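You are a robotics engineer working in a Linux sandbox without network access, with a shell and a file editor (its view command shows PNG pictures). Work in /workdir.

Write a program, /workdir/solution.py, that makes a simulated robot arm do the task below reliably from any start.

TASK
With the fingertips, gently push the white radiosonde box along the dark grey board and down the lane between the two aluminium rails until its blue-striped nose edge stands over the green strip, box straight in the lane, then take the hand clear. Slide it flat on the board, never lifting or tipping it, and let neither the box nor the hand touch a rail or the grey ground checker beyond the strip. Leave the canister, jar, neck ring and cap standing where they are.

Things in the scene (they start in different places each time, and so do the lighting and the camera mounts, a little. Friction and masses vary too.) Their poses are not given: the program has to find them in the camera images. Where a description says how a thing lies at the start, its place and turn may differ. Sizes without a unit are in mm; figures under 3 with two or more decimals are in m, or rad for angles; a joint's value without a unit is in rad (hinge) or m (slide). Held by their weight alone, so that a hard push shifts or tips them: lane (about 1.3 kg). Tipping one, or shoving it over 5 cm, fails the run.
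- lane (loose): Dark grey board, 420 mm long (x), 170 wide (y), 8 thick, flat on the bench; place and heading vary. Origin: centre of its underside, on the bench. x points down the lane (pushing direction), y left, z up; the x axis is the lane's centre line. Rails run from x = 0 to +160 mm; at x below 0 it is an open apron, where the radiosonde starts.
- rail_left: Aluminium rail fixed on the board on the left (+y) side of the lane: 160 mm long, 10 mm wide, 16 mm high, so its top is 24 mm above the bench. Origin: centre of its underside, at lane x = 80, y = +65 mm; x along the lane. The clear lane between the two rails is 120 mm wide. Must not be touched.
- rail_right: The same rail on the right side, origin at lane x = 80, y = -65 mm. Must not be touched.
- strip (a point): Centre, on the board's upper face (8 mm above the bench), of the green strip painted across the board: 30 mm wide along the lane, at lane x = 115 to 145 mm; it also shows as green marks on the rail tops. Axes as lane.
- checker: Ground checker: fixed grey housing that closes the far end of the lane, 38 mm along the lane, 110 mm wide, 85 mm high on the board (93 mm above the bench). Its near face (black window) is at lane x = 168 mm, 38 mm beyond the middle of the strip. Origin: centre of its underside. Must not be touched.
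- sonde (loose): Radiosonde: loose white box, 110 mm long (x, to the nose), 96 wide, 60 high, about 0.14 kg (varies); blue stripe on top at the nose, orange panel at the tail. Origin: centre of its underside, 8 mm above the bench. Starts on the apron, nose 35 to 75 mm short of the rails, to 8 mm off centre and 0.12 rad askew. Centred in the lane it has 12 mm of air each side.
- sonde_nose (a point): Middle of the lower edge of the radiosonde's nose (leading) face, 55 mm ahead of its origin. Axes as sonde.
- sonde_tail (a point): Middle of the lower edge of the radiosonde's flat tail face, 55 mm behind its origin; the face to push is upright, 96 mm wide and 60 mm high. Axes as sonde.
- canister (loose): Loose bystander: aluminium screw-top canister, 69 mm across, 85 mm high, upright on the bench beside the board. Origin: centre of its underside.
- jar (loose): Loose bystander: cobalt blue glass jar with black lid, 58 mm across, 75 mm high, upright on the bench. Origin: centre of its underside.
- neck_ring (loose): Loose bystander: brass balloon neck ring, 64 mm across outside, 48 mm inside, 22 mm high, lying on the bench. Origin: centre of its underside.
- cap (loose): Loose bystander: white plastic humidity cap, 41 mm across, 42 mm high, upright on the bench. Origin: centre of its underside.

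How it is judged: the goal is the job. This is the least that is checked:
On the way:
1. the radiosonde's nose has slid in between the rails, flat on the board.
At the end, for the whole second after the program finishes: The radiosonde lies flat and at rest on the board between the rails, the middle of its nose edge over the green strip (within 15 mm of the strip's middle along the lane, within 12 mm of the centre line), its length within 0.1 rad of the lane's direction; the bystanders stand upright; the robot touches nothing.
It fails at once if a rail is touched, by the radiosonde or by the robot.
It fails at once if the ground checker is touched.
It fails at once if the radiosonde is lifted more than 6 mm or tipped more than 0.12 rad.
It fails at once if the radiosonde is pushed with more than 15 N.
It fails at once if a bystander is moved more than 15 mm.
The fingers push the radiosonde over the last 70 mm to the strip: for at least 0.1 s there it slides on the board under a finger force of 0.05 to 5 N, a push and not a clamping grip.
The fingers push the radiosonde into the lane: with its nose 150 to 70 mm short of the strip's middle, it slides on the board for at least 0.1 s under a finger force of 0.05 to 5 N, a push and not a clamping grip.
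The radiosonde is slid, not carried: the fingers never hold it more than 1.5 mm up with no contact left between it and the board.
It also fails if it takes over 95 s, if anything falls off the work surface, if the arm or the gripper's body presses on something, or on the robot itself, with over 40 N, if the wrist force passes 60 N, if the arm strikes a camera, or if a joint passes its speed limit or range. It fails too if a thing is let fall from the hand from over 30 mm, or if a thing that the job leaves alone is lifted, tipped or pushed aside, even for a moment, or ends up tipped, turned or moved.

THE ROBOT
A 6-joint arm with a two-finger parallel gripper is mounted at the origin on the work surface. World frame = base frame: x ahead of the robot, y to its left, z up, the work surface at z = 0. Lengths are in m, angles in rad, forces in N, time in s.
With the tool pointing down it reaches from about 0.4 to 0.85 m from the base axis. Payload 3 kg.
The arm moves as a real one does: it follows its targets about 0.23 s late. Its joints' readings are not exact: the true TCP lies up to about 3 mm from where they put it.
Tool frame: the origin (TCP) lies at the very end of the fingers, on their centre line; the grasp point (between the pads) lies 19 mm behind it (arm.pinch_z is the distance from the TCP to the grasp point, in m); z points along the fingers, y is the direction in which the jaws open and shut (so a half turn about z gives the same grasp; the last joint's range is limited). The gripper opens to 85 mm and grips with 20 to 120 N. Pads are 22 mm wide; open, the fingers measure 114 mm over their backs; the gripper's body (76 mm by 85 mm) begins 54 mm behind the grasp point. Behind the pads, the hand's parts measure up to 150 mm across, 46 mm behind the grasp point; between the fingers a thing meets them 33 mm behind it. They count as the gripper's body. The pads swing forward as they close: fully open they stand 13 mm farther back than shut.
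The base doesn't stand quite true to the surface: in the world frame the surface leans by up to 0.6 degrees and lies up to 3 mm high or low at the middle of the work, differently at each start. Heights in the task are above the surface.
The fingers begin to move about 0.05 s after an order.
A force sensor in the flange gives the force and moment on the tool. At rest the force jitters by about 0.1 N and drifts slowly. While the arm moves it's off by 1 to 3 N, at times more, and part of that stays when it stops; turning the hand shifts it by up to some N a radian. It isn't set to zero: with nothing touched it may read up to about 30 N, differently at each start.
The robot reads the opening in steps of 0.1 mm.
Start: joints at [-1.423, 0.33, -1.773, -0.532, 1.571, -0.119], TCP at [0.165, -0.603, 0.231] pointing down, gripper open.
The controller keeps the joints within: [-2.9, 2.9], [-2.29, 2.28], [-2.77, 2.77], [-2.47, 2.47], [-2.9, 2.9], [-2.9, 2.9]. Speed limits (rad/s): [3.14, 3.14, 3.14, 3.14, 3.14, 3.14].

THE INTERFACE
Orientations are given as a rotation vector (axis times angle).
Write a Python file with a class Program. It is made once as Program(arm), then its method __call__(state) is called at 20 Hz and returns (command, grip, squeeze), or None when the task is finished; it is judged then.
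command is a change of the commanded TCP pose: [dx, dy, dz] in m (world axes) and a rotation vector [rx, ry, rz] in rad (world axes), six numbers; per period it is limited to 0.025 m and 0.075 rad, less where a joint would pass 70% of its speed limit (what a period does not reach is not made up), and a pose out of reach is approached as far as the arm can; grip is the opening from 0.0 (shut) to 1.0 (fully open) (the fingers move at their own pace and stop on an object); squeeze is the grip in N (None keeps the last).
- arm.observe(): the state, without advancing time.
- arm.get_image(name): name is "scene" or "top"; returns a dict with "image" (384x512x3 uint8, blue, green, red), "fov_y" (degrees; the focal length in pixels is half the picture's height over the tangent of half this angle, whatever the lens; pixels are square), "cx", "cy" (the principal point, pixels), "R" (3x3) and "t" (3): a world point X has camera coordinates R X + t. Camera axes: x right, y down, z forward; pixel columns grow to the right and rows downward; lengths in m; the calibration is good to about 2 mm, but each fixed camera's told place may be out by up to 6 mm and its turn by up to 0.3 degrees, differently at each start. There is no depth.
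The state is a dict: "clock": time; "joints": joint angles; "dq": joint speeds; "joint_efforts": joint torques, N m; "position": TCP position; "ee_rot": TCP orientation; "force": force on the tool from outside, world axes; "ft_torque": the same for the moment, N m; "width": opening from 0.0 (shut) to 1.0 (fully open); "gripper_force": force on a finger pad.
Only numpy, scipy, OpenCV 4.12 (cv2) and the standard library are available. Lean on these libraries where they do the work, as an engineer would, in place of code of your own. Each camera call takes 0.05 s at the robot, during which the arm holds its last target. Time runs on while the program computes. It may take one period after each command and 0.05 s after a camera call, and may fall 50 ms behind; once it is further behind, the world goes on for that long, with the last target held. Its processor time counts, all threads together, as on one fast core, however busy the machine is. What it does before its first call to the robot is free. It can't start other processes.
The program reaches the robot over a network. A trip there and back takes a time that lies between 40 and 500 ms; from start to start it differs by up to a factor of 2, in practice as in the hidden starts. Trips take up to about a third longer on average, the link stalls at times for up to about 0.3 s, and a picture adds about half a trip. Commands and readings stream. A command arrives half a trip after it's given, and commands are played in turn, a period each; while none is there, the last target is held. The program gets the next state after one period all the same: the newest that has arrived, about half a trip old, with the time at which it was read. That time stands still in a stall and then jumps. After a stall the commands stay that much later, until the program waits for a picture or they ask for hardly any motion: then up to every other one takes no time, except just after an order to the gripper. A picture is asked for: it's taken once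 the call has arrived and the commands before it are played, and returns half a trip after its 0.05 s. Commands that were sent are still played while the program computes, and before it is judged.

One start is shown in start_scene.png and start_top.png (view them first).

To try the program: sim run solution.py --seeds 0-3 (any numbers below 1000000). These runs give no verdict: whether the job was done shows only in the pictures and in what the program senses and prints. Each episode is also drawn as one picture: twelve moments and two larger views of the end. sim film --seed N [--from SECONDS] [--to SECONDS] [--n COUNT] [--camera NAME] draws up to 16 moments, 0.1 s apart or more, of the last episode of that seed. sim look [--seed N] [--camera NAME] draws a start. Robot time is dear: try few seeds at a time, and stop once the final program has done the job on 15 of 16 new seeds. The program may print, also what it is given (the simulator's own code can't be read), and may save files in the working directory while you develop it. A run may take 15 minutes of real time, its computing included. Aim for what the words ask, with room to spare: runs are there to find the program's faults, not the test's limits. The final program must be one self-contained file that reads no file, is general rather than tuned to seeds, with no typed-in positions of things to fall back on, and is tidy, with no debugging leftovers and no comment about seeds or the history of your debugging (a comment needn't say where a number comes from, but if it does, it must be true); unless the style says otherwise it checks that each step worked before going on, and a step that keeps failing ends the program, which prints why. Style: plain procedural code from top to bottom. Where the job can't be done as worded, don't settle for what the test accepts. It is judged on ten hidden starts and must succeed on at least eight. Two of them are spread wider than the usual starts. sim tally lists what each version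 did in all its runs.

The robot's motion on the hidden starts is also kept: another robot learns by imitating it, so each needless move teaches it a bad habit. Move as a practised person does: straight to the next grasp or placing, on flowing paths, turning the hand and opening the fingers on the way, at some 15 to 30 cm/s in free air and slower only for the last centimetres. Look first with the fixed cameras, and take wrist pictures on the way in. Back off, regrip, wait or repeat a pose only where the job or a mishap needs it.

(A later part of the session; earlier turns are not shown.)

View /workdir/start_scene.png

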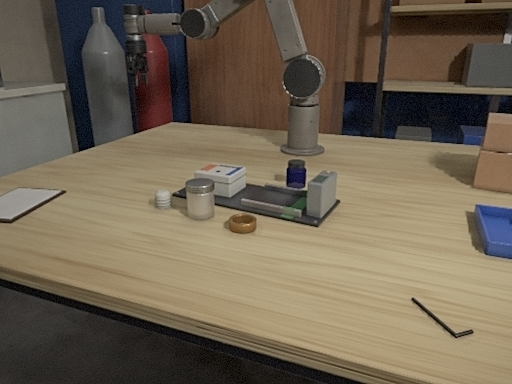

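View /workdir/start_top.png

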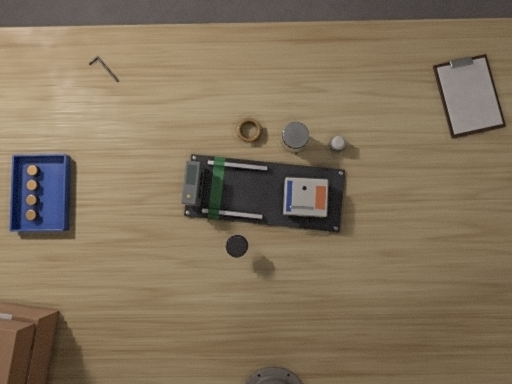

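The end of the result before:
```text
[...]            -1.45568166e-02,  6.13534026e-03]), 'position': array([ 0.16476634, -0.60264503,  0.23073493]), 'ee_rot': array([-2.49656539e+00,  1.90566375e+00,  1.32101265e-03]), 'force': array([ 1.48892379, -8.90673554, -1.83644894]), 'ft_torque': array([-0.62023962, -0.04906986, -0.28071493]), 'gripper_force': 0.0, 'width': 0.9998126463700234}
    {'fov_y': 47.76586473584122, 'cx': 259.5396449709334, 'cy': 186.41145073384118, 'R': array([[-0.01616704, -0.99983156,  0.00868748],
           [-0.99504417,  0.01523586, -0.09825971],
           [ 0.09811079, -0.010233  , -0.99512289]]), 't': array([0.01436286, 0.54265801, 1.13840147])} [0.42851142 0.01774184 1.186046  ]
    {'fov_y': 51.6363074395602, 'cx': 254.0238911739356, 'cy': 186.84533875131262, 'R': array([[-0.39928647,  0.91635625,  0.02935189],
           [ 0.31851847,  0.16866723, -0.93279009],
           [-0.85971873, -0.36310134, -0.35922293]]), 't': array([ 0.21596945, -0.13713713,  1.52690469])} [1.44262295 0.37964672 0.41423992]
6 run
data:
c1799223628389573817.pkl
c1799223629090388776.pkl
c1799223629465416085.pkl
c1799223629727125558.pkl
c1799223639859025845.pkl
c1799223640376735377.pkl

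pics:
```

```bash
cd /workdir; cat > show.py <<'E'
import pickle,glob,cv2,numpy as np
fs=sorted(glob.glob('data/c*.pkl'))
T=[];S=[]
for f in fs:
    d=pickle.load(open(f,'rb'))
    T.append(cv2.resize(d['top']['image'][100:280,150:390],None,fx=3,fy=3,interpolation=cv2.INTER_CUBIC))
    S.append(cv2.resize(d['scene']['image'][120:260,130:370],None,fx=3,fy=3,interpolation=cv2.INTER_CUBIC))
    print(np.std(d['top']['image'].astype(float)-d['top2']['image']))
for n,L in(('T',T),('S',S)):
    cv2.imwrite(n+'.png',np.vstack([np.hstack(L[i:i+2]) for i in (0,2,4)]))
d=pickle.load(open(fs[0],'rb'))
cv2.imwrite('Z.png',cv2.resize(d['top']['image'][140:250,170:360],None,fx=8,fy=8,interpolation=cv2.INTER_NEAREST))
cv2.imwrite('Z2.png',cv2.resize(d['scene']['image'][145:245,160:350],None,fx=8,fy=8,interpolation=cv2.INTER_NEAREST))
E
python3 show.py
```

View /workdir/T.png

View /workdir/S.png

View /workdir/Z.png

View /workdir/Z2.png

```text
2.6153382832942453
2.9480691270976256
2.5161889276593716
2.58370275371838
2.712873796302755
2.815352882790791
```

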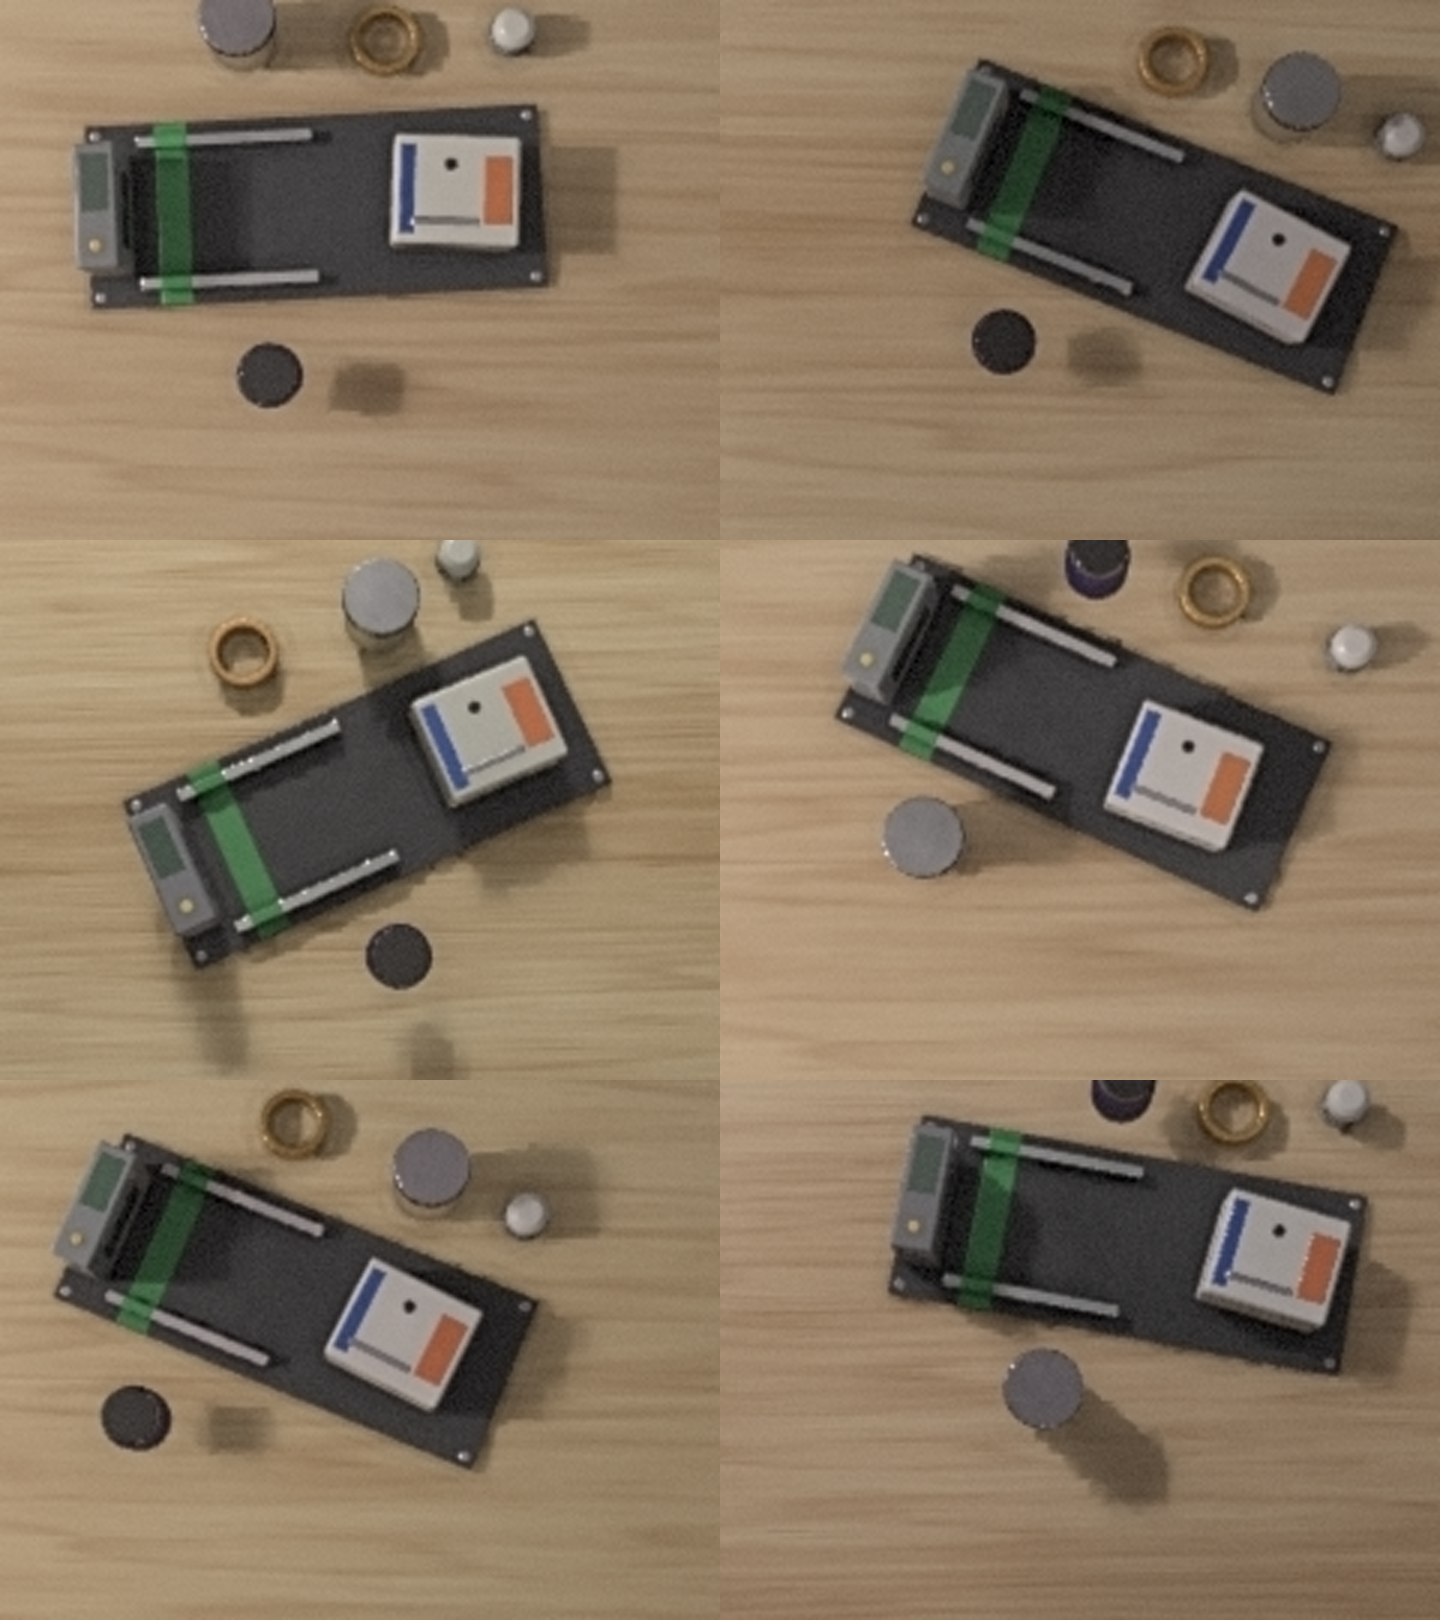

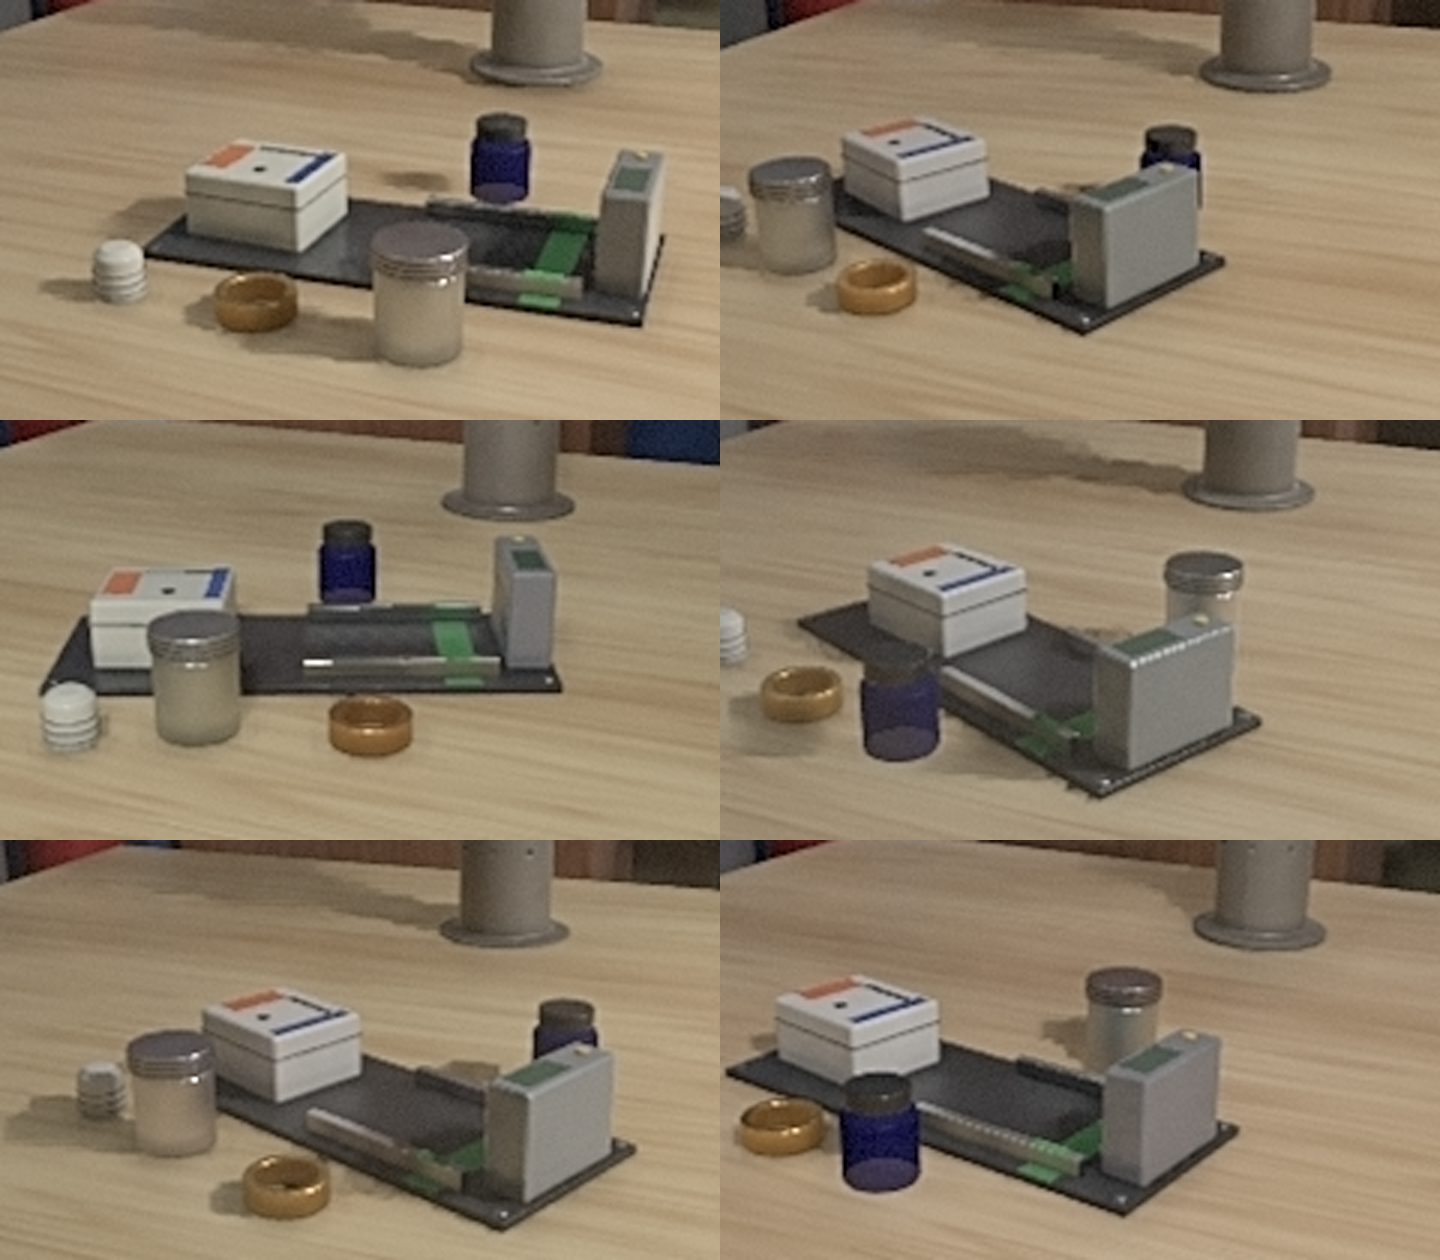

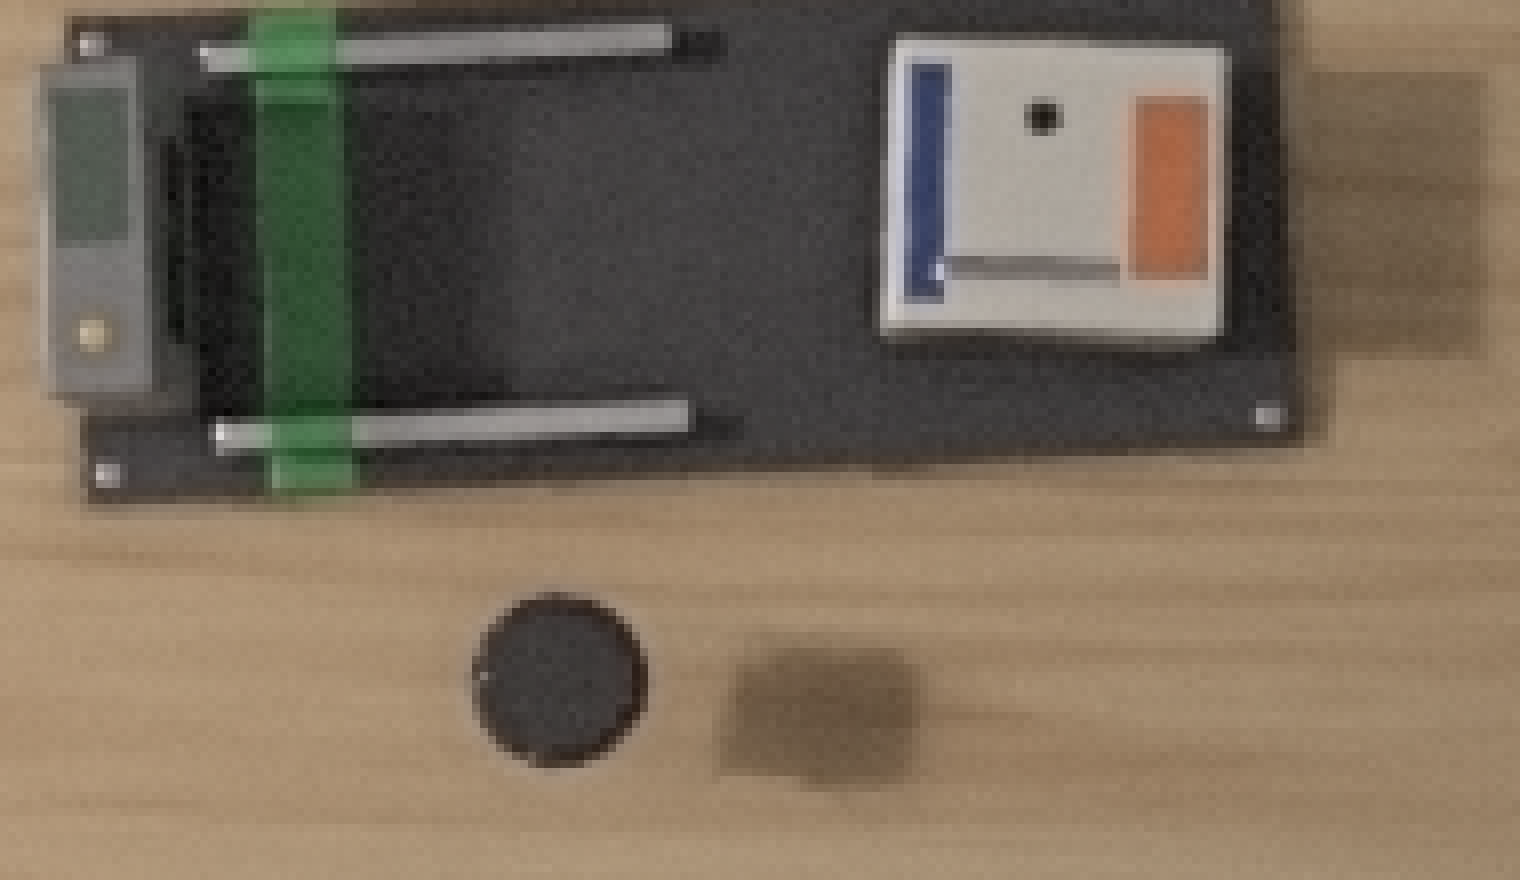

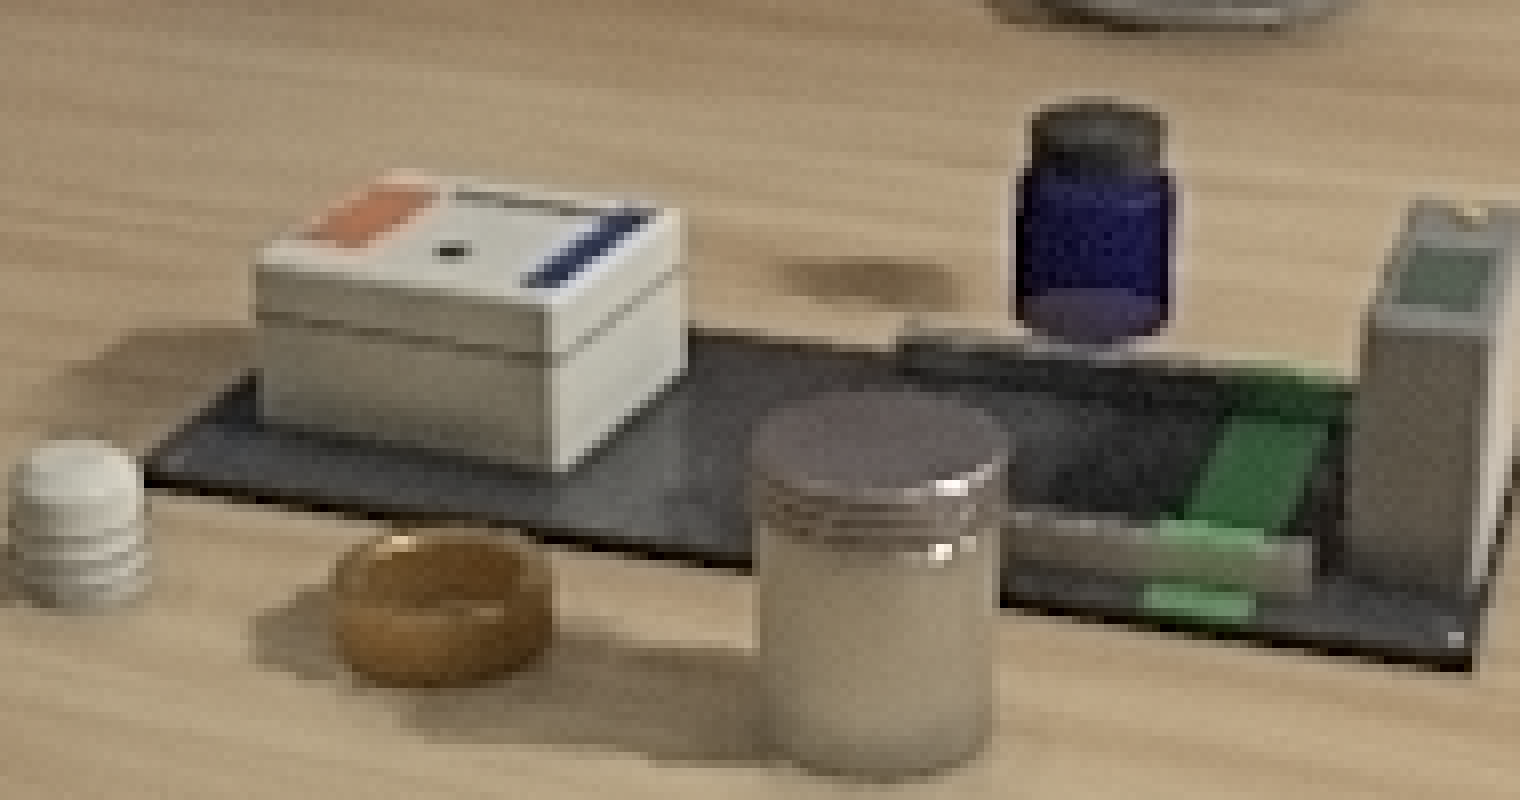

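```bash
cd /workdir; cat > v0.py <<'E'
import pickle,glob,cv2,numpy as np
from scipy.optimize import least_squares
def project(c,P):
    f=192/np.tan(np.radians(c['fov_y'])/2); q=P@c['R'].T+c['t']
    return q[...,:2]/q[...,2:]*f+[c['cx'],c['cy']]
def back(c,uv,z):
    f=192/np.tan(np.radians(c['fov_y'])/2); o=-c['R'].T@c['t']
    d=np.append((np.array(uv)-[c['cx'],c['cy']])/f,1)@c['R']
    return (o+d*(z-o[2])/d[2])[:2]
def rect(c,pose,z,hx,hy,res):
    x,y=np.meshgrid(np.arange(-hx,hx+1e-9,res),-np.arange(-hy,hy+1e-9,res))
    C,S=np.cos(pose[2]),np.sin(pose[2])
    P=np.stack([pose[0]+C*x-S*y,pose[1]+S*x+C*y,z+0*x],-1)
    return cv2.remap(c['image'],project(c,P).astype('f4'),None,cv2.INTER_CUBIC)
if __name__=='__main__':
  out=[];M=[]
  for f in sorted(glob.glob('data/c*.pkl')):
    c=pickle.load(open(f,'rb'))['top']
    im=cv2.GaussianBlur(c['image'].astype('f4'),(0,0),.7);b,g,r=cv2.split(im);s=b+g+r+30
    ms=[(b-r)/s>.1,(r-g)/s>.15,(g-np.maximum(r,b))/s>.08]
    M.append(np.dstack([ms[0],ms[2],ms[1]]).astype('u1')*255)
    L=[]
    for m in ms:
        n,l,st,ce=cv2.connectedComponentsWithStats(m.astype('u1'))
        L.append([(st[i,4],back(c,ce[i],.068)) for i in range(1,n) if st[i,4]>60])
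    B,O=min(((p,q) for p in L[0] for q in L[1]),key=lambda t:abs(t[0][0]-150)+abs(t[1][0]-230)+1e4*abs(np.linalg.norm(t[0][1]-t[1][1])-.08))
    d=B[1]-O[1];print(B,O,np.linalg.norm(d),[a for a,_ in L[2]])
    out.append(rect(c,[*(B[1]+O[1])/2,np.arctan2(d[1],d[0])],.068,.075,.07,.0003))
  av=np.mean(out,0).astype('u1')
  cv2.imwrite('T.png',np.vstack([np.hstack(out[:3]),np.hstack(out[3:])]))
  cv2.imwrite('S.png',np.vstack([np.hstack(M[:3]),np.hstack(M[3:])]))
E
python3 v0.py
```

View /workdir/T.png

View /workdir/S.png

```text
(np.int32(80), array([ 0.59852735, -0.0382922 ])) (np.int32(109), array([ 0.59510612, -0.11805369])) 0.07983482962016142 [np.int32(606)]
(np.int32(95), array([ 0.57265273, -0.15279328])) (np.int32(110), array([ 0.53586003, -0.22365192])) 0.07984139432516224 [np.int32(601)]
(np.int32(104), array([ 0.59191926, -0.08444432])) (np.int32(107), array([ 0.62185818, -0.15844666])) 0.0798291032217354 [np.int32(625)]
(np.int32(101), array([ 0.59031167, -0.07367072])) (np.int32(102), array([ 0.55974448, -0.14757194])) 0.07997338748312072 [np.int32(616)]
(np.int32(90), array([ 0.57944854, -0.00425219])) (np.int32(130), array([ 0.54365813, -0.07544766])) 0.07968531108444231 [np.int32(554)]
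(np.int32(93), array([ 0.62334137, -0.15282315])) (np.int32(120), array([ 0.59789619, -0.22791087])) 0.07928191892928067 [np.int32(594)]
```

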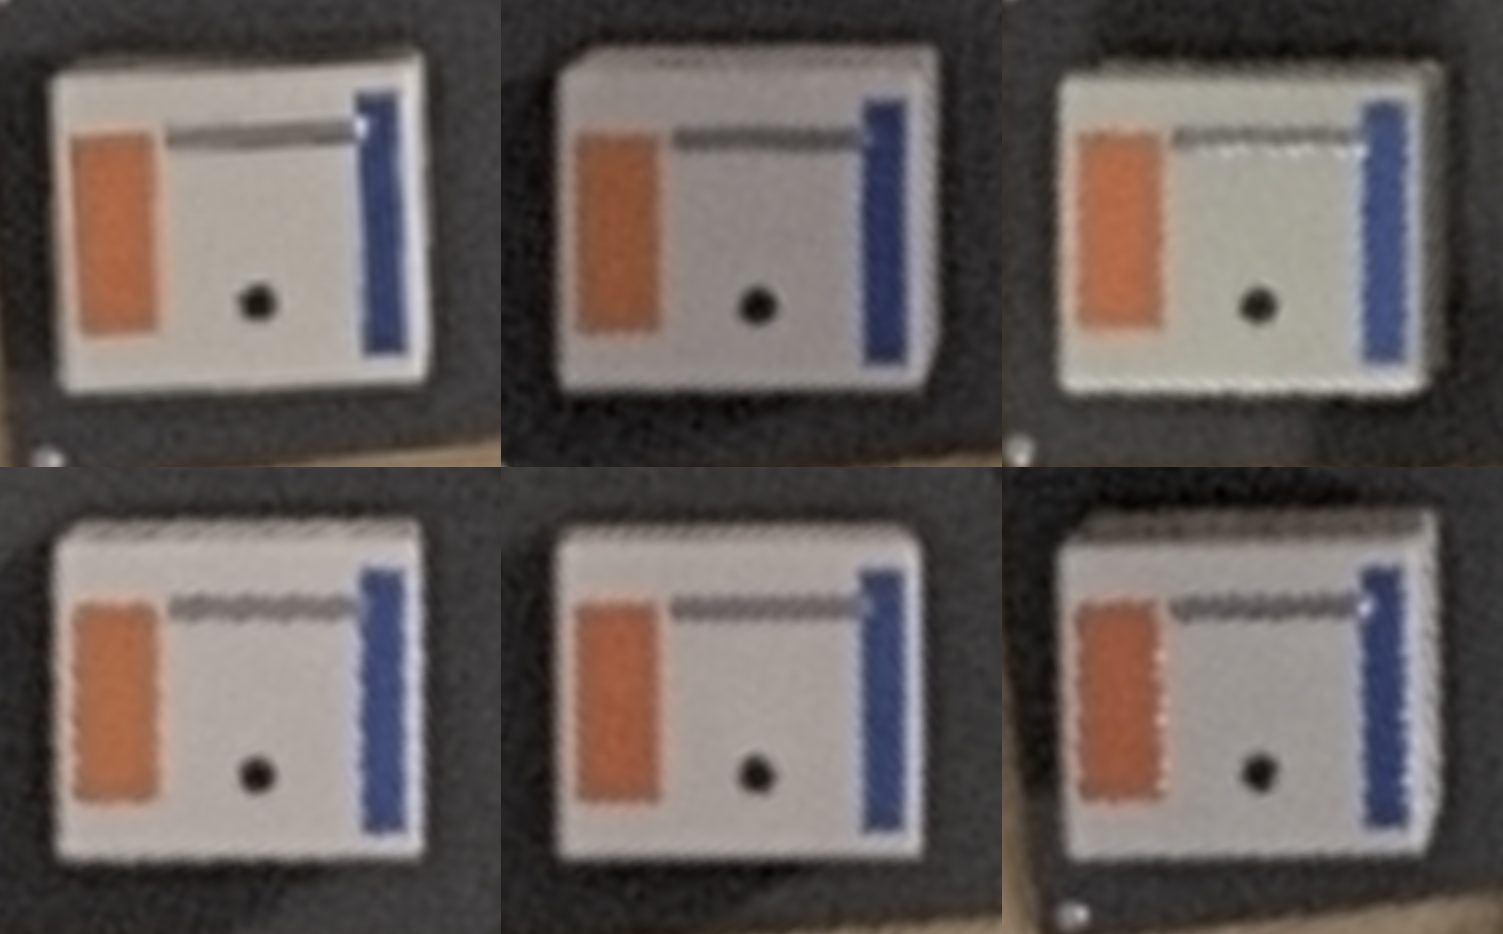

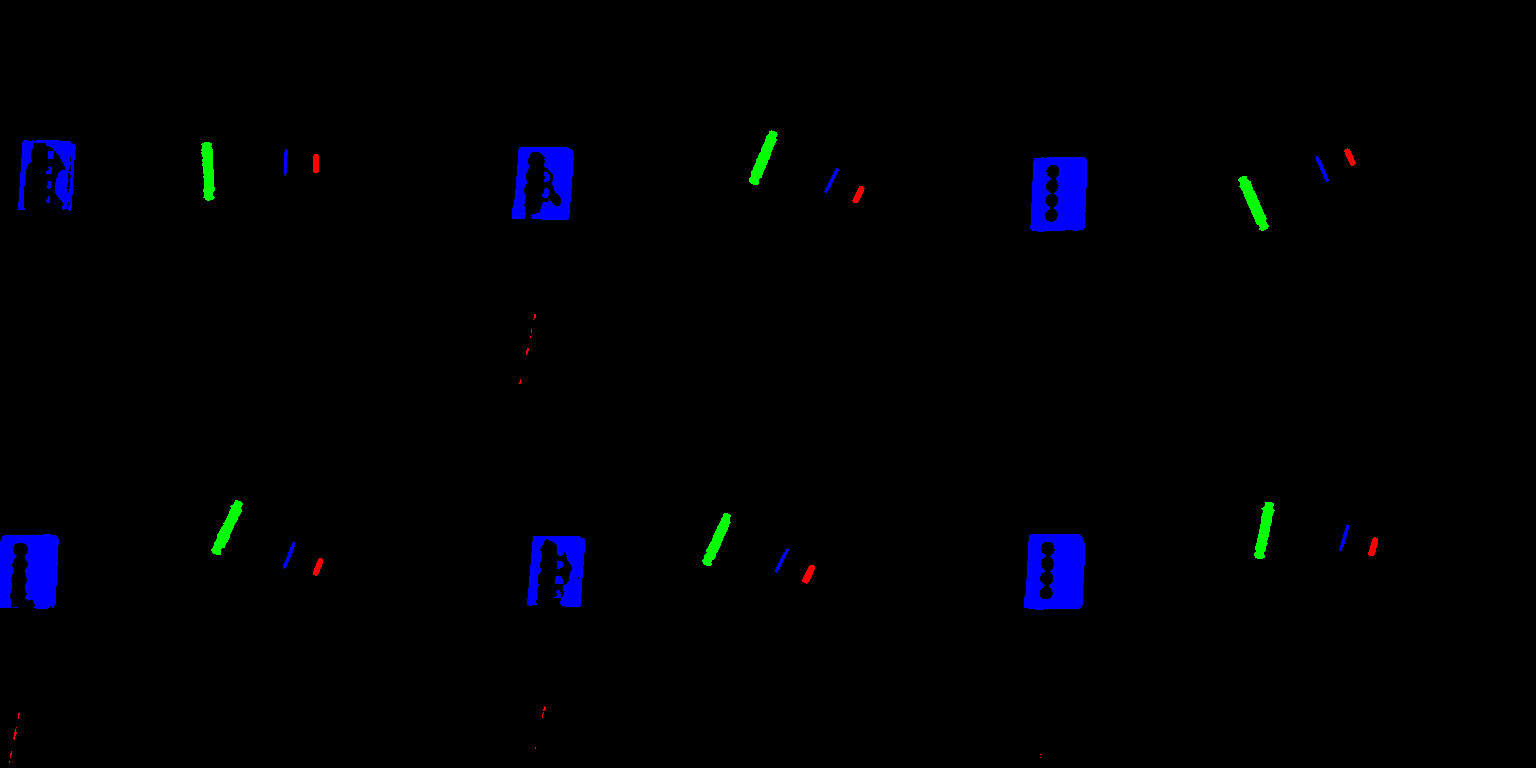

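```bash
cd /workdir; cat > solution.py <<'E'
"""Push the radiosonde down the lane until its nose stands over the green strip.

The hand leans back with its fingers part open, so that two fingertips bear on the
tail face and the box follows the hand in both place and heading.

    1. Find the lane and the box in the top camera.
    2. Swing in behind the box and steer it up to the mouth of the lane.
    3. Look: this shows how the box really sits on the fingertips.
    4. Push it to the strip and take the hand back and up.
    5. Look: check the result.

A planar pose is (x, y, heading). A hand pose is (x, y, z, heading, lean) of the TCP.
Lengths are in m, angles in rad.
"""
import cv2
import numpy as np
from scipy.interpolate import BSpline
from scipy.ndimage import gaussian_filter1d
from scipy.optimize import least_squares
from scipy.spatial.transform import Rotation

PERIOD = 0.05

# Scene. Heights are above the bench; x is along the lane.
BOARD_TOP, RAIL_TOP, SONDE_TOP = 0.008, 0.024, 0.068
HALF_LANE = 0.060
STRIP_X = 0.130
HALF_LENGTH, HALF_WIDTH = 0.055, 0.048
BLUE_X, ORANGE_X = 0.043, -0.037     # middles of the markings on the sonde's top

# Hand.
OPENING = 0.68          # spreads the fingertips over most of the tail face
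LEAN = 0.35             # only the fingertips can reach the box
PUSH_HEIGHT = 0.030     # low on the tail face, but above the rail tops
TIP_AHEAD = 0.009       # leading edge of the leaning fingertips, ahead of the TCP

# Motion.
AIR_SPEED, TOUCH_SPEED, PUSH_SPEED = 0.28, 0.045, 0.08
ACCELERATION = 0.5
RUN_UP = 0.022          # level stretch behind the tail, longer than the camera's error
STEER_LEAD = 0.005      # steering starts this early in case the box is nearer than seen
MOUTH_X = -0.012        # the nose stops here for the look before the rails
NOSE_SLOPE, TAIL_SLOPE = 0.33, 0.15  # sideways per forward travel that the tips can hold

# Checks.
MIN_CLEARANCE = 0.003
MAX_FORCE = 10.0
GOAL_ALONG, GOAL_ACROSS, GOAL_TURN = 0.010, 0.009, 0.07
TRIES = 3


class Failure(Exception):
    """A step did not work; the message says why."""


# ---------------------------------------------------------------- planar poses

def wrap(angle):
    return (angle + np.pi) % (2 * np.pi) - np.pi


def place(pose, points):
    """Points given in the frame of `pose`, in the frame that `pose` is given in."""
    c, s = np.cos(pose[2]), np.sin(pose[2])
    return np.asarray(points) @ np.array([[c, s], [-s, c]]) + pose[:2]


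def compose(frame, pose):
    return np.append(place(frame, pose[:2]), frame[2] + pose[2])


def relative(frame, pose):
    """`pose` as seen from `frame`."""
    offset = place(np.array([0, 0, -frame[2]]), pose[:2] - frame[:2])
    return np.append(offset, wrap(pose[2] - frame[2]))


def nose_of(sonde):
    return place(sonde, [HALF_LENGTH, 0])


# ---------------------------------------------------------------- vision

def focal_length(shot):
    return shot["image"].shape[0] / 2 / np.tan(np.radians(shot["fov_y"]) / 2)


def to_pixels(shot, points):
    cam = points @ shot["R"].T + shot["t"]
    return cam[..., :2] / cam[..., 2:] * focal_length(shot) + [shot["cx"], shot["cy"]]


def to_plane(shot, pixels, height):
    """World x, y of pixels that show things at the given height."""
    eye = -shot["R"].T @ shot["t"]
    flat = (pixels - [shot["cx"], shot["cy"]]) / focal_length(shot)
    rays = np.column_stack([flat, np.ones(len(flat))]) @ shot["R"]
    return (eye + rays * (height - eye[2]) / rays[:, 2:])[:, :2]


def patches(shot, colour, height, shortest, longest):
    """Centres of the patches of a colour whose length lies in the given range."""
    b, g, r = cv2.split(cv2.GaussianBlur(shot["image"].astype(np.float32), (0, 0), 0.7))
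    excess = {"blue": b - r, "orange": r - g, "green": g - np.maximum(r, b)}[colour]
    level = {"blue": 0.08, "orange": 0.13, "green": 0.07}[colour]
    mask = (excess > level * (b + g + r + 30)).astype(np.uint8)
    centres = []
    for outline in cv2.findContours(mask, cv2.RETR_EXTERNAL, cv2.CHAIN_APPROX_NONE)[0]:
        points = to_plane(shot, outline[:, 0].astype(float), height)
        centre, sides, _ = cv2.minAreaRect((1000 * points).astype(np.float32))
        if shortest < max(sides) / 1000 < longest and min(sides) < 50:
            centres.append(np.array(centre) / 1000)
    return centres


def rectangle(x0, x1, y0, y1, height, bright):
    """Points along a rectangle's sides: rows of x, y, z and the normal to the bright side."""
    sign = 1 if bright else -1
    rows = []
    for x in np.arange(x0 + 0.004, x1 - 0.003, 0.003):
        rows += [(x, y0, height, 0, sign), (x, y1, height, 0, -sign)]
    for y in np.arange(y0 + 0.004, y1 - 0.003, 0.003):
        rows += [(x0, y, height, sign, 0), (x1, y, height, -sign, 0)]
    return np.array(rows)


LANE_EDGES = np.vstack([
    rectangle(-0.210, 0.210, -0.085, 0.085, BOARD_TOP, bright=False),
    rectangle(0.0, 0.160, 0.060, 0.070, RAIL_TOP, bright=True),
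    rectangle(0.0, 0.160, -0.070, -0.060, RAIL_TOP, bright=True),
    rectangle(0.115, 0.145, -0.085, 0.085, BOARD_TOP, bright=True)])
SONDE_EDGES = np.vstack([
    rectangle(-HALF_LENGTH, HALF_LENGTH, -HALF_WIDTH, HALF_WIDTH, SONDE_TOP, bright=True),
    rectangle(BLUE_X - 0.0065, BLUE_X + 0.0065, -0.040, 0.040, SONDE_TOP, bright=False),
    rectangle(ORANGE_X - 0.013, ORANGE_X + 0.013, -0.030, 0.030, SONDE_TOP, bright=False)])


def edge_offsets(shot, grey, edges, pose, reach):
    """For each model point: how far along its normal the picture's edge lies, if any does."""
    step = 0.00025
    along = np.arange(-reach, reach + step / 2, step)
    flat = place(pose, edges[:, None, :2] + along[:, None] * edges[:, None, 3:])
    points = np.dstack([flat, np.broadcast_to(edges[:, 2:3], flat.shape[:2])])
    pixels = to_pixels(shot, points).astype(np.float32)
    profiles = cv2.remap(grey, pixels, None, cv2.INTER_CUBIC)
    slopes = gaussian_filter1d(profiles, 0.001 / step, axis=1, order=1, mode="nearest") / step
    best = slopes.argmax(axis=1)
    found = (slopes.max(axis=1) > 3000) & (best > 0) & (best < len(along) - 1)
    return along[best], found


def fit_edges(shot, edges, pose, reaches):
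    """Refine a pose on the picture's edges. Also returns the share of the model that fits."""
    grey = cv2.cvtColor(shot["image"], cv2.COLOR_BGR2GRAY).astype(np.float32)
    x, y, _, nx, ny = edges.T
    jacobian = np.column_stack([nx, ny, x * ny - y * nx])
    share = 0.0
    for reach in reaches:
        offsets, found = edge_offsets(shot, grey, edges, pose, reach)
        if found.sum() < 20:
            return pose, 0.0
        rows, wanted = jacobian[found], offsets[found]
        fit = least_squares(lambda move: 1000 * (rows @ move - wanted), np.zeros(3),
                            jac=lambda move: 1000 * rows, loss="cauchy", f_scale=200 * reach)
        pose = compose(pose, fit.x)
        share = np.sum(np.abs(fit.fun) < 1.5) / len(edges)
    return pose, share


def find_sonde(shot):
    """World pose of the sonde, or None."""
    fits = []
    oranges = patches(shot, "orange", SONDE_TOP, 0.035, 0.075)
    for blue in patches(shot, "blue", SONDE_TOP, 0.045, 0.095):
        for orange in oranges:
            span = blue - orange
            if abs(np.linalg.norm(span) - (BLUE_X - ORANGE_X)) < 0.012:
                stripe = np.append(blue, np.arctan2(span[1], span[0]))
                guess = compose(stripe, [-BLUE_X, 0, 0])
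                fits.append(fit_edges(shot, SONDE_EDGES, guess, (0.008, 0.005, 0.004)))
    pose, share = max(fits, key=lambda fit: fit[1], default=(None, 0))
    return pose if share > 0.5 else None


def find_lane(shot):
    """World pose of the lane, or None. The lane runs from the sonde to the strip."""
    sonde = find_sonde(shot)
    if sonde is None:
        return None
    fits = []
    for strip in patches(shot, "green", BOARD_TOP, 0.090, 0.200):
        span = strip - sonde[:2]
        for turn in (-0.05, 0.0, 0.05):
            guess = compose(np.append(strip, np.arctan2(span[1], span[0]) + turn),
                            [-STRIP_X, 0, 0])
            fits.append(fit_edges(shot, LANE_EDGES, guess, (0.012, 0.006, 0.004)))
    pose, share = max(fits, key=lambda fit: fit[1], default=(None, 0))
    return pose if share > 0.5 else None


def look(arm, *finders):
    """What each finder sees in one top picture, taking another if one of them misses."""
    for _ in range(TRIES):
        shot = arm.get_image("top")
        poses = [finder(shot) for finder in finders]
        if all(pose is not None for pose in poses):
            return poses
    raise Failure("the top camera does not show the radiosonde and the lane clearly")


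# ---------------------------------------------------------------- paths

def steer(sonde, nose_goal):
    """Sonde poses, in the lane's frame, that bring it to the centre line and the goal.

    The nose is centred first, as it meets the rails first; the tail follows.
    """
    nose_x, nose_y = nose_of(sonde)
    tail_y = place(sonde, [-HALF_LENGTH, 0])[1]
    nose_run = max(0.012, -nose_x / 3)
    stations, step = np.linspace(nose_x, max(nose_goal, nose_x + 0.001), 150, retstep=True)
    track = []
    for x in stations:
        heading = np.arcsin((nose_y - tail_y) / (2 * HALF_LENGTH))
        track.append(compose(np.array([x, nose_y, heading]), [-HALF_LENGTH, 0, 0]))
        nose_y += step * np.clip(-nose_y / nose_run, heading - NOSE_SLOPE, heading + NOSE_SLOPE)
        tail_y += step * np.clip(-tail_y / 0.035, heading - TAIL_SLOPE, heading + TAIL_SLOPE)
    return np.array(track)


def rail_clearance(track):
    """Least distance between the sonde's sides and the rails along a track."""
    along = np.linspace(-HALF_LENGTH, HALF_LENGTH, 56)
    sides = [(x, y) for x in along for y in (-HALF_WIDTH, HALF_WIDTH)]
    x, y = np.vstack([place(pose, sides) for pose in track]).T
    return np.hypot(np.minimum(x, 0), np.maximum(HALF_LANE - np.abs(y), 0)).min()


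def hand_at(pose, back=0.0, height=PUSH_HEIGHT):
    """Pushing pose of the hand at a planar pose, optionally drawn back and raised."""
    return np.array([*place(pose, [-back, 0]), height, pose[2], LEAN])


def planar(hand):
    return hand[[0, 1, 3]]


def pushing_path(lane, track, hold):
    """Hand poses for a track of the sonde; `hold` is the hand's pose in the sonde's frame."""
    return np.array([hand_at(compose(compose(lane, pose), hold)) for pose in track])


def curve(controls):
    """Smooth path of hand poses from the first control pose to the last."""
    degree = min(3, len(controls) - 1)
    knots = np.r_[[0] * degree, np.linspace(0, 1, len(controls) - degree + 1), [1] * degree]
    return BSpline(knots, np.array(controls), degree)(np.linspace(0, 1, 200))


def approach_legs(hand, touch):
    """Over the bystanders, down behind the tail, and level up to it."""
    high = max(hand[2], 0.15)
    swing = curve([hand, hand_at(touch, 0.085, 0.8 * high), hand_at(touch, 0.065, 0.09),
                   hand_at(touch, 0.050), hand_at(touch, RUN_UP)])
    run_up = curve([hand_at(touch, RUN_UP), hand_at(touch)])
    return [(swing, AIR_SPEED), (run_up, TOUCH_SPEED)]


def retreat_legs(hand):
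    """Straight back off the tail, then up and out of the camera's view of the box."""
    end = planar(hand)
    away = curve([hand, hand_at(end, 0.030), hand_at(end, 0.060, 0.06),
                  hand_at(end, 0.130, 0.14)])
    return [(away, AIR_SPEED)]


def timed(legs):
    """One hand pose per period along legs of (path, top speed), from rest to rest."""
    path = np.vstack([poses for poses, _ in legs])
    speed = np.concatenate([np.full(len(poses), top) for poses, top in legs])
    steps = np.linalg.norm(np.diff(path, axis=0) * [1, 1, 1, 0.1, 0.1], axis=1) + 1e-9
    speed[[0, -1]] = 0
    for i, step in enumerate(steps):
        speed[i + 1] = min(speed[i + 1], np.sqrt(speed[i] ** 2 + 2 * ACCELERATION * step))
    for i, step in reversed(list(enumerate(steps))):
        speed[i] = min(speed[i], np.sqrt(speed[i + 1] ** 2 + 2 * ACCELERATION * step))
    times = np.r_[0, np.cumsum(2 * steps / (speed[:-1] + speed[1:]))]
    ticks = np.arange(-PERIOD, times[-1] + 3 * PERIOD, PERIOD)
    poses = np.column_stack([np.interp(ticks, times, column) for column in path.T])
    return gaussian_filter1d(poses, 1.0, axis=0, mode="nearest", radius=2)


# ---------------------------------------------------------------- motion

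def orientation(hand):
    """Tool orientation: jaws across the heading, fingertips ahead of the wrist."""
    return Rotation.from_euler("ZY", [hand[3], np.pi - hand[4]])


def hand_of(state):
    """Hand pose that the arm reports."""
    axes = Rotation.from_rotvec(state["ee_rot"]).as_matrix()
    heading = np.arctan2(-axes[0, 1], axes[1, 1])
    lean = np.arcsin(axes[0, 2] * np.cos(heading) + axes[1, 2] * np.sin(heading))
    return np.array([*state["position"], heading, lean])


def move(arm, hand, legs):
    """Command the hand along the legs, watching the force. Returns the last commanded pose."""
    resting = arm.observe()["force"]
    for target in timed(legs):
        turn = (orientation(target) * orientation(hand).inv()).as_rotvec()
        state = yield np.r_[target[:3] - hand[:3], turn], OPENING, None
        hand = target
        if np.linalg.norm(state["force"] - resting) > MAX_FORCE:
            raise Failure("the hand met more resistance than a sliding box gives")
    return hand


def hold_still(periods):
    for _ in range(periods):
        yield np.zeros(6), OPENING, None


def check_arrival(arm, hand):
    miss = np.linalg.norm(arm.observe()["position"] - hand[:3])
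    if miss > 0.008:
        raise Failure(f"the hand is {1000 * miss:.0f} mm from where it was sent")


def describe(sonde):
    x, y = 1000 * (nose_of(sonde) - [STRIP_X, 0])
    return (f"nose {x:+.1f} mm from the strip's middle, {y:+.1f} mm off the centre line, "
            f"{sonde[2]:+.3f} rad askew")


# ---------------------------------------------------------------- the job

def push_sonde(arm):
    # 1. Find the lane and the sonde. `sonde` is always in the lane's frame.
    lane, seen = look(arm, find_lane, find_sonde)
    hand = hand_of(arm.observe())
    lane[2] = hand[3] + wrap(lane[2] - hand[3])
    sonde = relative(lane, seen)
    print("start:", describe(sonde))

    # 2. Swing in behind the tail and steer the nose to the mouth of the lane.
    hold = np.array([-HALF_LENGTH - TIP_AHEAD, 0, 0])
    track = steer(compose(sonde, [-STEER_LEAD, 0, 0]), MOUTH_X)
    path = pushing_path(lane, track, hold)
    hand = yield from move(arm, hand, approach_legs(hand, planar(path[0])) + [(path, TOUCH_SPEED)])
    yield from hold_still(2)

    # 3. See how the sonde sits on the fingertips and whether it will clear the rails.
    seen, = look(arm, find_sonde)
    sonde = relative(lane, seen)
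    print("mouth:", describe(sonde))
    if np.linalg.norm(sonde[:2] - track[-1, :2]) > 0.020:
        raise Failure("the radiosonde did not follow the fingers")
    hold = relative(seen, planar(hand))
    track = steer(sonde, STRIP_X)
    if rail_clearance(track) < MIN_CLEARANCE:
        raise Failure("the radiosonde would not clear the rails")

    # 4. Push it down the lane to the strip and take the hand clear.
    hand = yield from move(arm, hand, [(pushing_path(lane, track, hold), PUSH_SPEED)])
    hand = yield from move(arm, hand, retreat_legs(hand))

    # 5. Check the result.
    seen, = look(arm, find_sonde)
    sonde = relative(lane, seen)
    x, y = nose_of(sonde)
    if abs(x - STRIP_X) > GOAL_ALONG or abs(y) > GOAL_ACROSS or abs(sonde[2]) > GOAL_TURN:
        raise Failure("the radiosonde ended off its mark: " + describe(sonde))
    print("done:", describe(sonde))


class Program:
    def __init__(self, arm):
        self.steps = push_sonde(arm)
        self.started = False

    def __call__(self, state):
        try:
            command = self.steps.send(state if self.started else None)
        except StopIteration:
            return None
        except Failure as failure:
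            print("stopped:", failure)
            return None
        self.started = True
        return command
E
cat > vt.py <<'E'
import pickle,glob,time,sys
from solution import *
import solution as S
np.set_printoptions(precision=4,suppress=True,linewidth=170)
LE=[rectangle(-0.210, 0.210, -0.085, 0.085, BOARD_TOP, False),np.vstack([rectangle(0.0, 0.160, 0.060, 0.070, RAIL_TOP, True),rectangle(0.0, 0.160, -0.070, -0.060, RAIL_TOP, True)])]
for f in sorted(glob.glob('data/c*.pkl')):
    d=pickle.load(open(f,'rb'))
    for n in('top','top2'):
        c=d[n];t=time.process_time();L=find_lane(c);B=find_sonde(c);t=time.process_time()-t
        print(L,describe(relative(L,B)),'%.2fs'%t,round(fit_edges(c,LANE_EDGES,L,[.004])[1],2),round(fit_edges(c,SONDE_EDGES,B,[.004])[1],2))
    print('   board/rails',[relative(L,fit_edges(c,e,L,[.004,.004])[0])*1000 for e in LE])
    g=cv2.cvtColor(c['image'],cv2.COLOR_BGR2GRAY).astype('f4')
    for E,P in((SONDE_EDGES,B),(LANE_EDGES,L)):
        o,fo=edge_offsets(c,g,E,P,.004);key=np.where(E[:,3]!=0,E[:,0]+10,E[:,1]).round(4)+100*(E[:,3]+E[:,4]>0)
        s=''
        for k in np.unique(key):
            m=(key==k)&fo
            if m.sum()>3:
                e=E[m][0];s+=' %s%.0f:%+.1f'%('x' if e[3] else 'y',1000*(e[0] if e[3] else e[1]),1000*np.median(o[m])*(e[3]+e[4]))
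        print('  ',s)
    sc=d['scene'];print('   scene',relative(L,fit_edges(sc,LANE_EDGES,L,[.012,.008,.005])[0])*1000,relative(B,fit_edges(sc,SONDE_EDGES,B,[.012,.008,.005])[0])*1000)
print(hand_of(d['st']),(orientation(hand_of(d['st']))*Rotation.from_rotvec(d['st']['ee_rot']).inv()).as_rotvec())
E
python3 vt.py
```

```text
[0.5854 0.0437 1.6433] nose -200.6 mm from the strip's middle, -5.3 mm off the centre line, -0.082 rad askew 0.36s 0.86 0.96
[0.5854 0.0437 1.6434] nose -200.6 mm from the strip's middle, -5.3 mm off the centre line, -0.082 rad askew 0.31s 0.86 0.97
   board/rails [array([-0.4718,  0.0449,  0.4951]), array([-0.1647,  0.0578, -1.6056])]
    y-30:-0.8 y48:-0.0 x-50:+0.5 x36:+0.2 x55:+0.9 y-48:+0.3 y30:-0.2 x-55:-0.2 x-24:-1.5 x49:-0.5
    y-85:-0.1 y-60:-0.3 y70:-0.0 y85:-2.8 x-210:-0.5 x145:+0.5 x160:+0.7 y-70:+0.0 y60:+0.0 y85:+0.3 x0:-0.6 x115:+0.3 x210:-0.5
   scene [  5.6605 -11.3819  42.2515] [  8.8567 -12.3536  11.7627]
[ 0.5941 -0.0929  1.2005] nose -181.4 mm from the strip's middle, -1.6 mm off the centre line, -0.102 rad askew 0.36s 0.89 0.86
[ 0.5941 -0.093   1.2002] nose -181.3 mm from the strip's middle, -1.8 mm off the centre line, -0.104 rad askew 0.33s 0.88 0.86
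   board/rails [array([-0.2137,  0.1104,  0.5899]), array([-0.388 , -0.1722,  0.2069])]
    y-30:-0.5 y48:+0.2 x-50:+0.5 x36:-0.0 x55:+2.7 y-48:+0.3 y30:-1.0 x-55:-0.2 x-24:-0.7 x49:+0.0
    y-85:-0.1 y-60:-0.3 y70:-0.0 x-210:-0.3 x145:+0.2 x160:+0.2 y-70:-0.7 y60:+0.0 y85:+0.3 x0:-0.6 x115:+0.3 x210:-0.2
   scene [13.411  -2.2723  7.4213] [-0.3035 -5.6926 15.7221]
[ 0.5602 -0.018   1.9721] nose -191.8 mm from the strip's middle, -3.5 mm off the centre line, -0.020 rad askew 0.30s 0.78 0.88
[ 0.5602 -0.0179  1.9722] nose -191.8 mm from the strip's middle, -3.5 mm off the centre line, -0.021 rad askew 0.29s 0.77 0.9
   board/rails [array([1.5203, 0.3437, 1.4076]), array([-0.1172, -0.3812,  0.1844])]
    y-30:+1.0 y48:-1.5 x-50:+0.7 x36:-0.0 x55:-0.8 y-48:+0.0 y30:+0.3 x-55:+0.3 x-24:+0.3 x49:-0.2
    y-85:+0.5 y-60:+0.2 y70:-0.3 x-210:+1.5 x145:-0.5 x160:-0.5 y-70:-0.7 y60:-1.0 y85:+0.0 x0:+0.1 x115:-0.5 x210:+3.0
   scene [-6.458  -4.3531 30.4228] [-8.7392  0.8964  8.8607]
[ 0.6213 -0.0279  1.13  ] nose -173.0 mm from the strip's middle, +9.8 mm off the centre line, +0.059 rad askew 0.32s 0.83 0.96
[ 0.6212 -0.0279  1.1299] nose -173.0 mm from the strip's middle, +9.8 mm off the centre line, +0.059 rad askew 0.31s 0.83 0.97
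   board/rails [array([-0.7111,  0.0928,  0.3746]), array([-0.3403, -0.3552,  2.6017])]
    y-30:-0.5 y48:-0.0 x-50:+0.2 x36:+0.2 x55:-0.0 y-48:+0.3 y30:-0.7 x-55:-0.2 x-24:-0.2 x49:+0.0
    y-85:-0.3 y-60:+0.2 y70:+0.5 x-210:-1.0 x145:+0.5 x160:+0.2 y-70:-0.7 y60:-0.5 y85:+0.3 x0:-0.9 x115:+0.3 x210:+0.0
   scene [-8.8257  7.7318  8.5496] [  6.4449  -5.8891 -79.9965]
[0.597  0.0549 1.1878] nose -179.6 mm from the strip's middle, -5.6 mm off the centre line, -0.073 rad askew 0.33s 0.87 0.87
[0.597  0.0549 1.1874] nose -179.6 mm from the strip's middle, -5.6 mm off the centre line, -0.071 rad askew 0.33s 0.88 0.86
   board/rails [array([-0.289 ,  0.0754,  0.5574]), array([-0.1939, -0.0577, -0.3459])]
    y-30:-0.8 y48:+2.7 x-50:+1.0 x36:+0.2 x55:-0.5 y-48:+0.0 y30:-1.0 x-55:+0.1 x-24:-0.2 x49:+0.0
    y-85:+0.2 y-60:+0.2 y70:-0.3 x-210:-0.0 x145:-0.0 x160:+0.1 y-70:+0.0 y60:-0.5 y85:-0.2 x0:-0.2 x115:+0.3 x210:-1.1
   scene [ -0.4886   8.2532 -52.2431] [-15.9465   6.7201 -11.5746]
[ 0.6321 -0.0679  1.3703] nose -202.4 mm from the strip's middle, -8.3 mm off the centre line, -0.105 rad askew 0.32s 0.85 0.82
[ 0.6321 -0.0679  1.3701] nose -202.4 mm from the strip's middle, -8.3 mm off the centre line, -0.106 rad askew 0.31s 0.86 0.8
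   board/rails [array([0.3608, 0.1433, 1.0266]), array([-0.993 , -0.0272, -1.7272])]
    y-30:+0.2 y48:-1.0 x-50:+0.5 x36:-0.3 x55:+3.0 y-48:+0.8 y30:-0.2 x-55:+0.5 x-24:-1.2 x49:-1.0
    y-85:-0.0 y-60:+0.2 y70:-0.3 x-210:+0.5 x145:-0.3 x160:-1.1 y-70:+0.0 y60:-0.7 y85:+0.3 x0:-0.9 x115:-0.1 x210:+0.3
   scene [ 1.6791 -4.3132 16.5312] [-2.8515 -9.6646 19.4504]
[ 0.1648 -0.6026  0.2307  1.8377  0.0012] [-0.      0.0001  0.    ]
```

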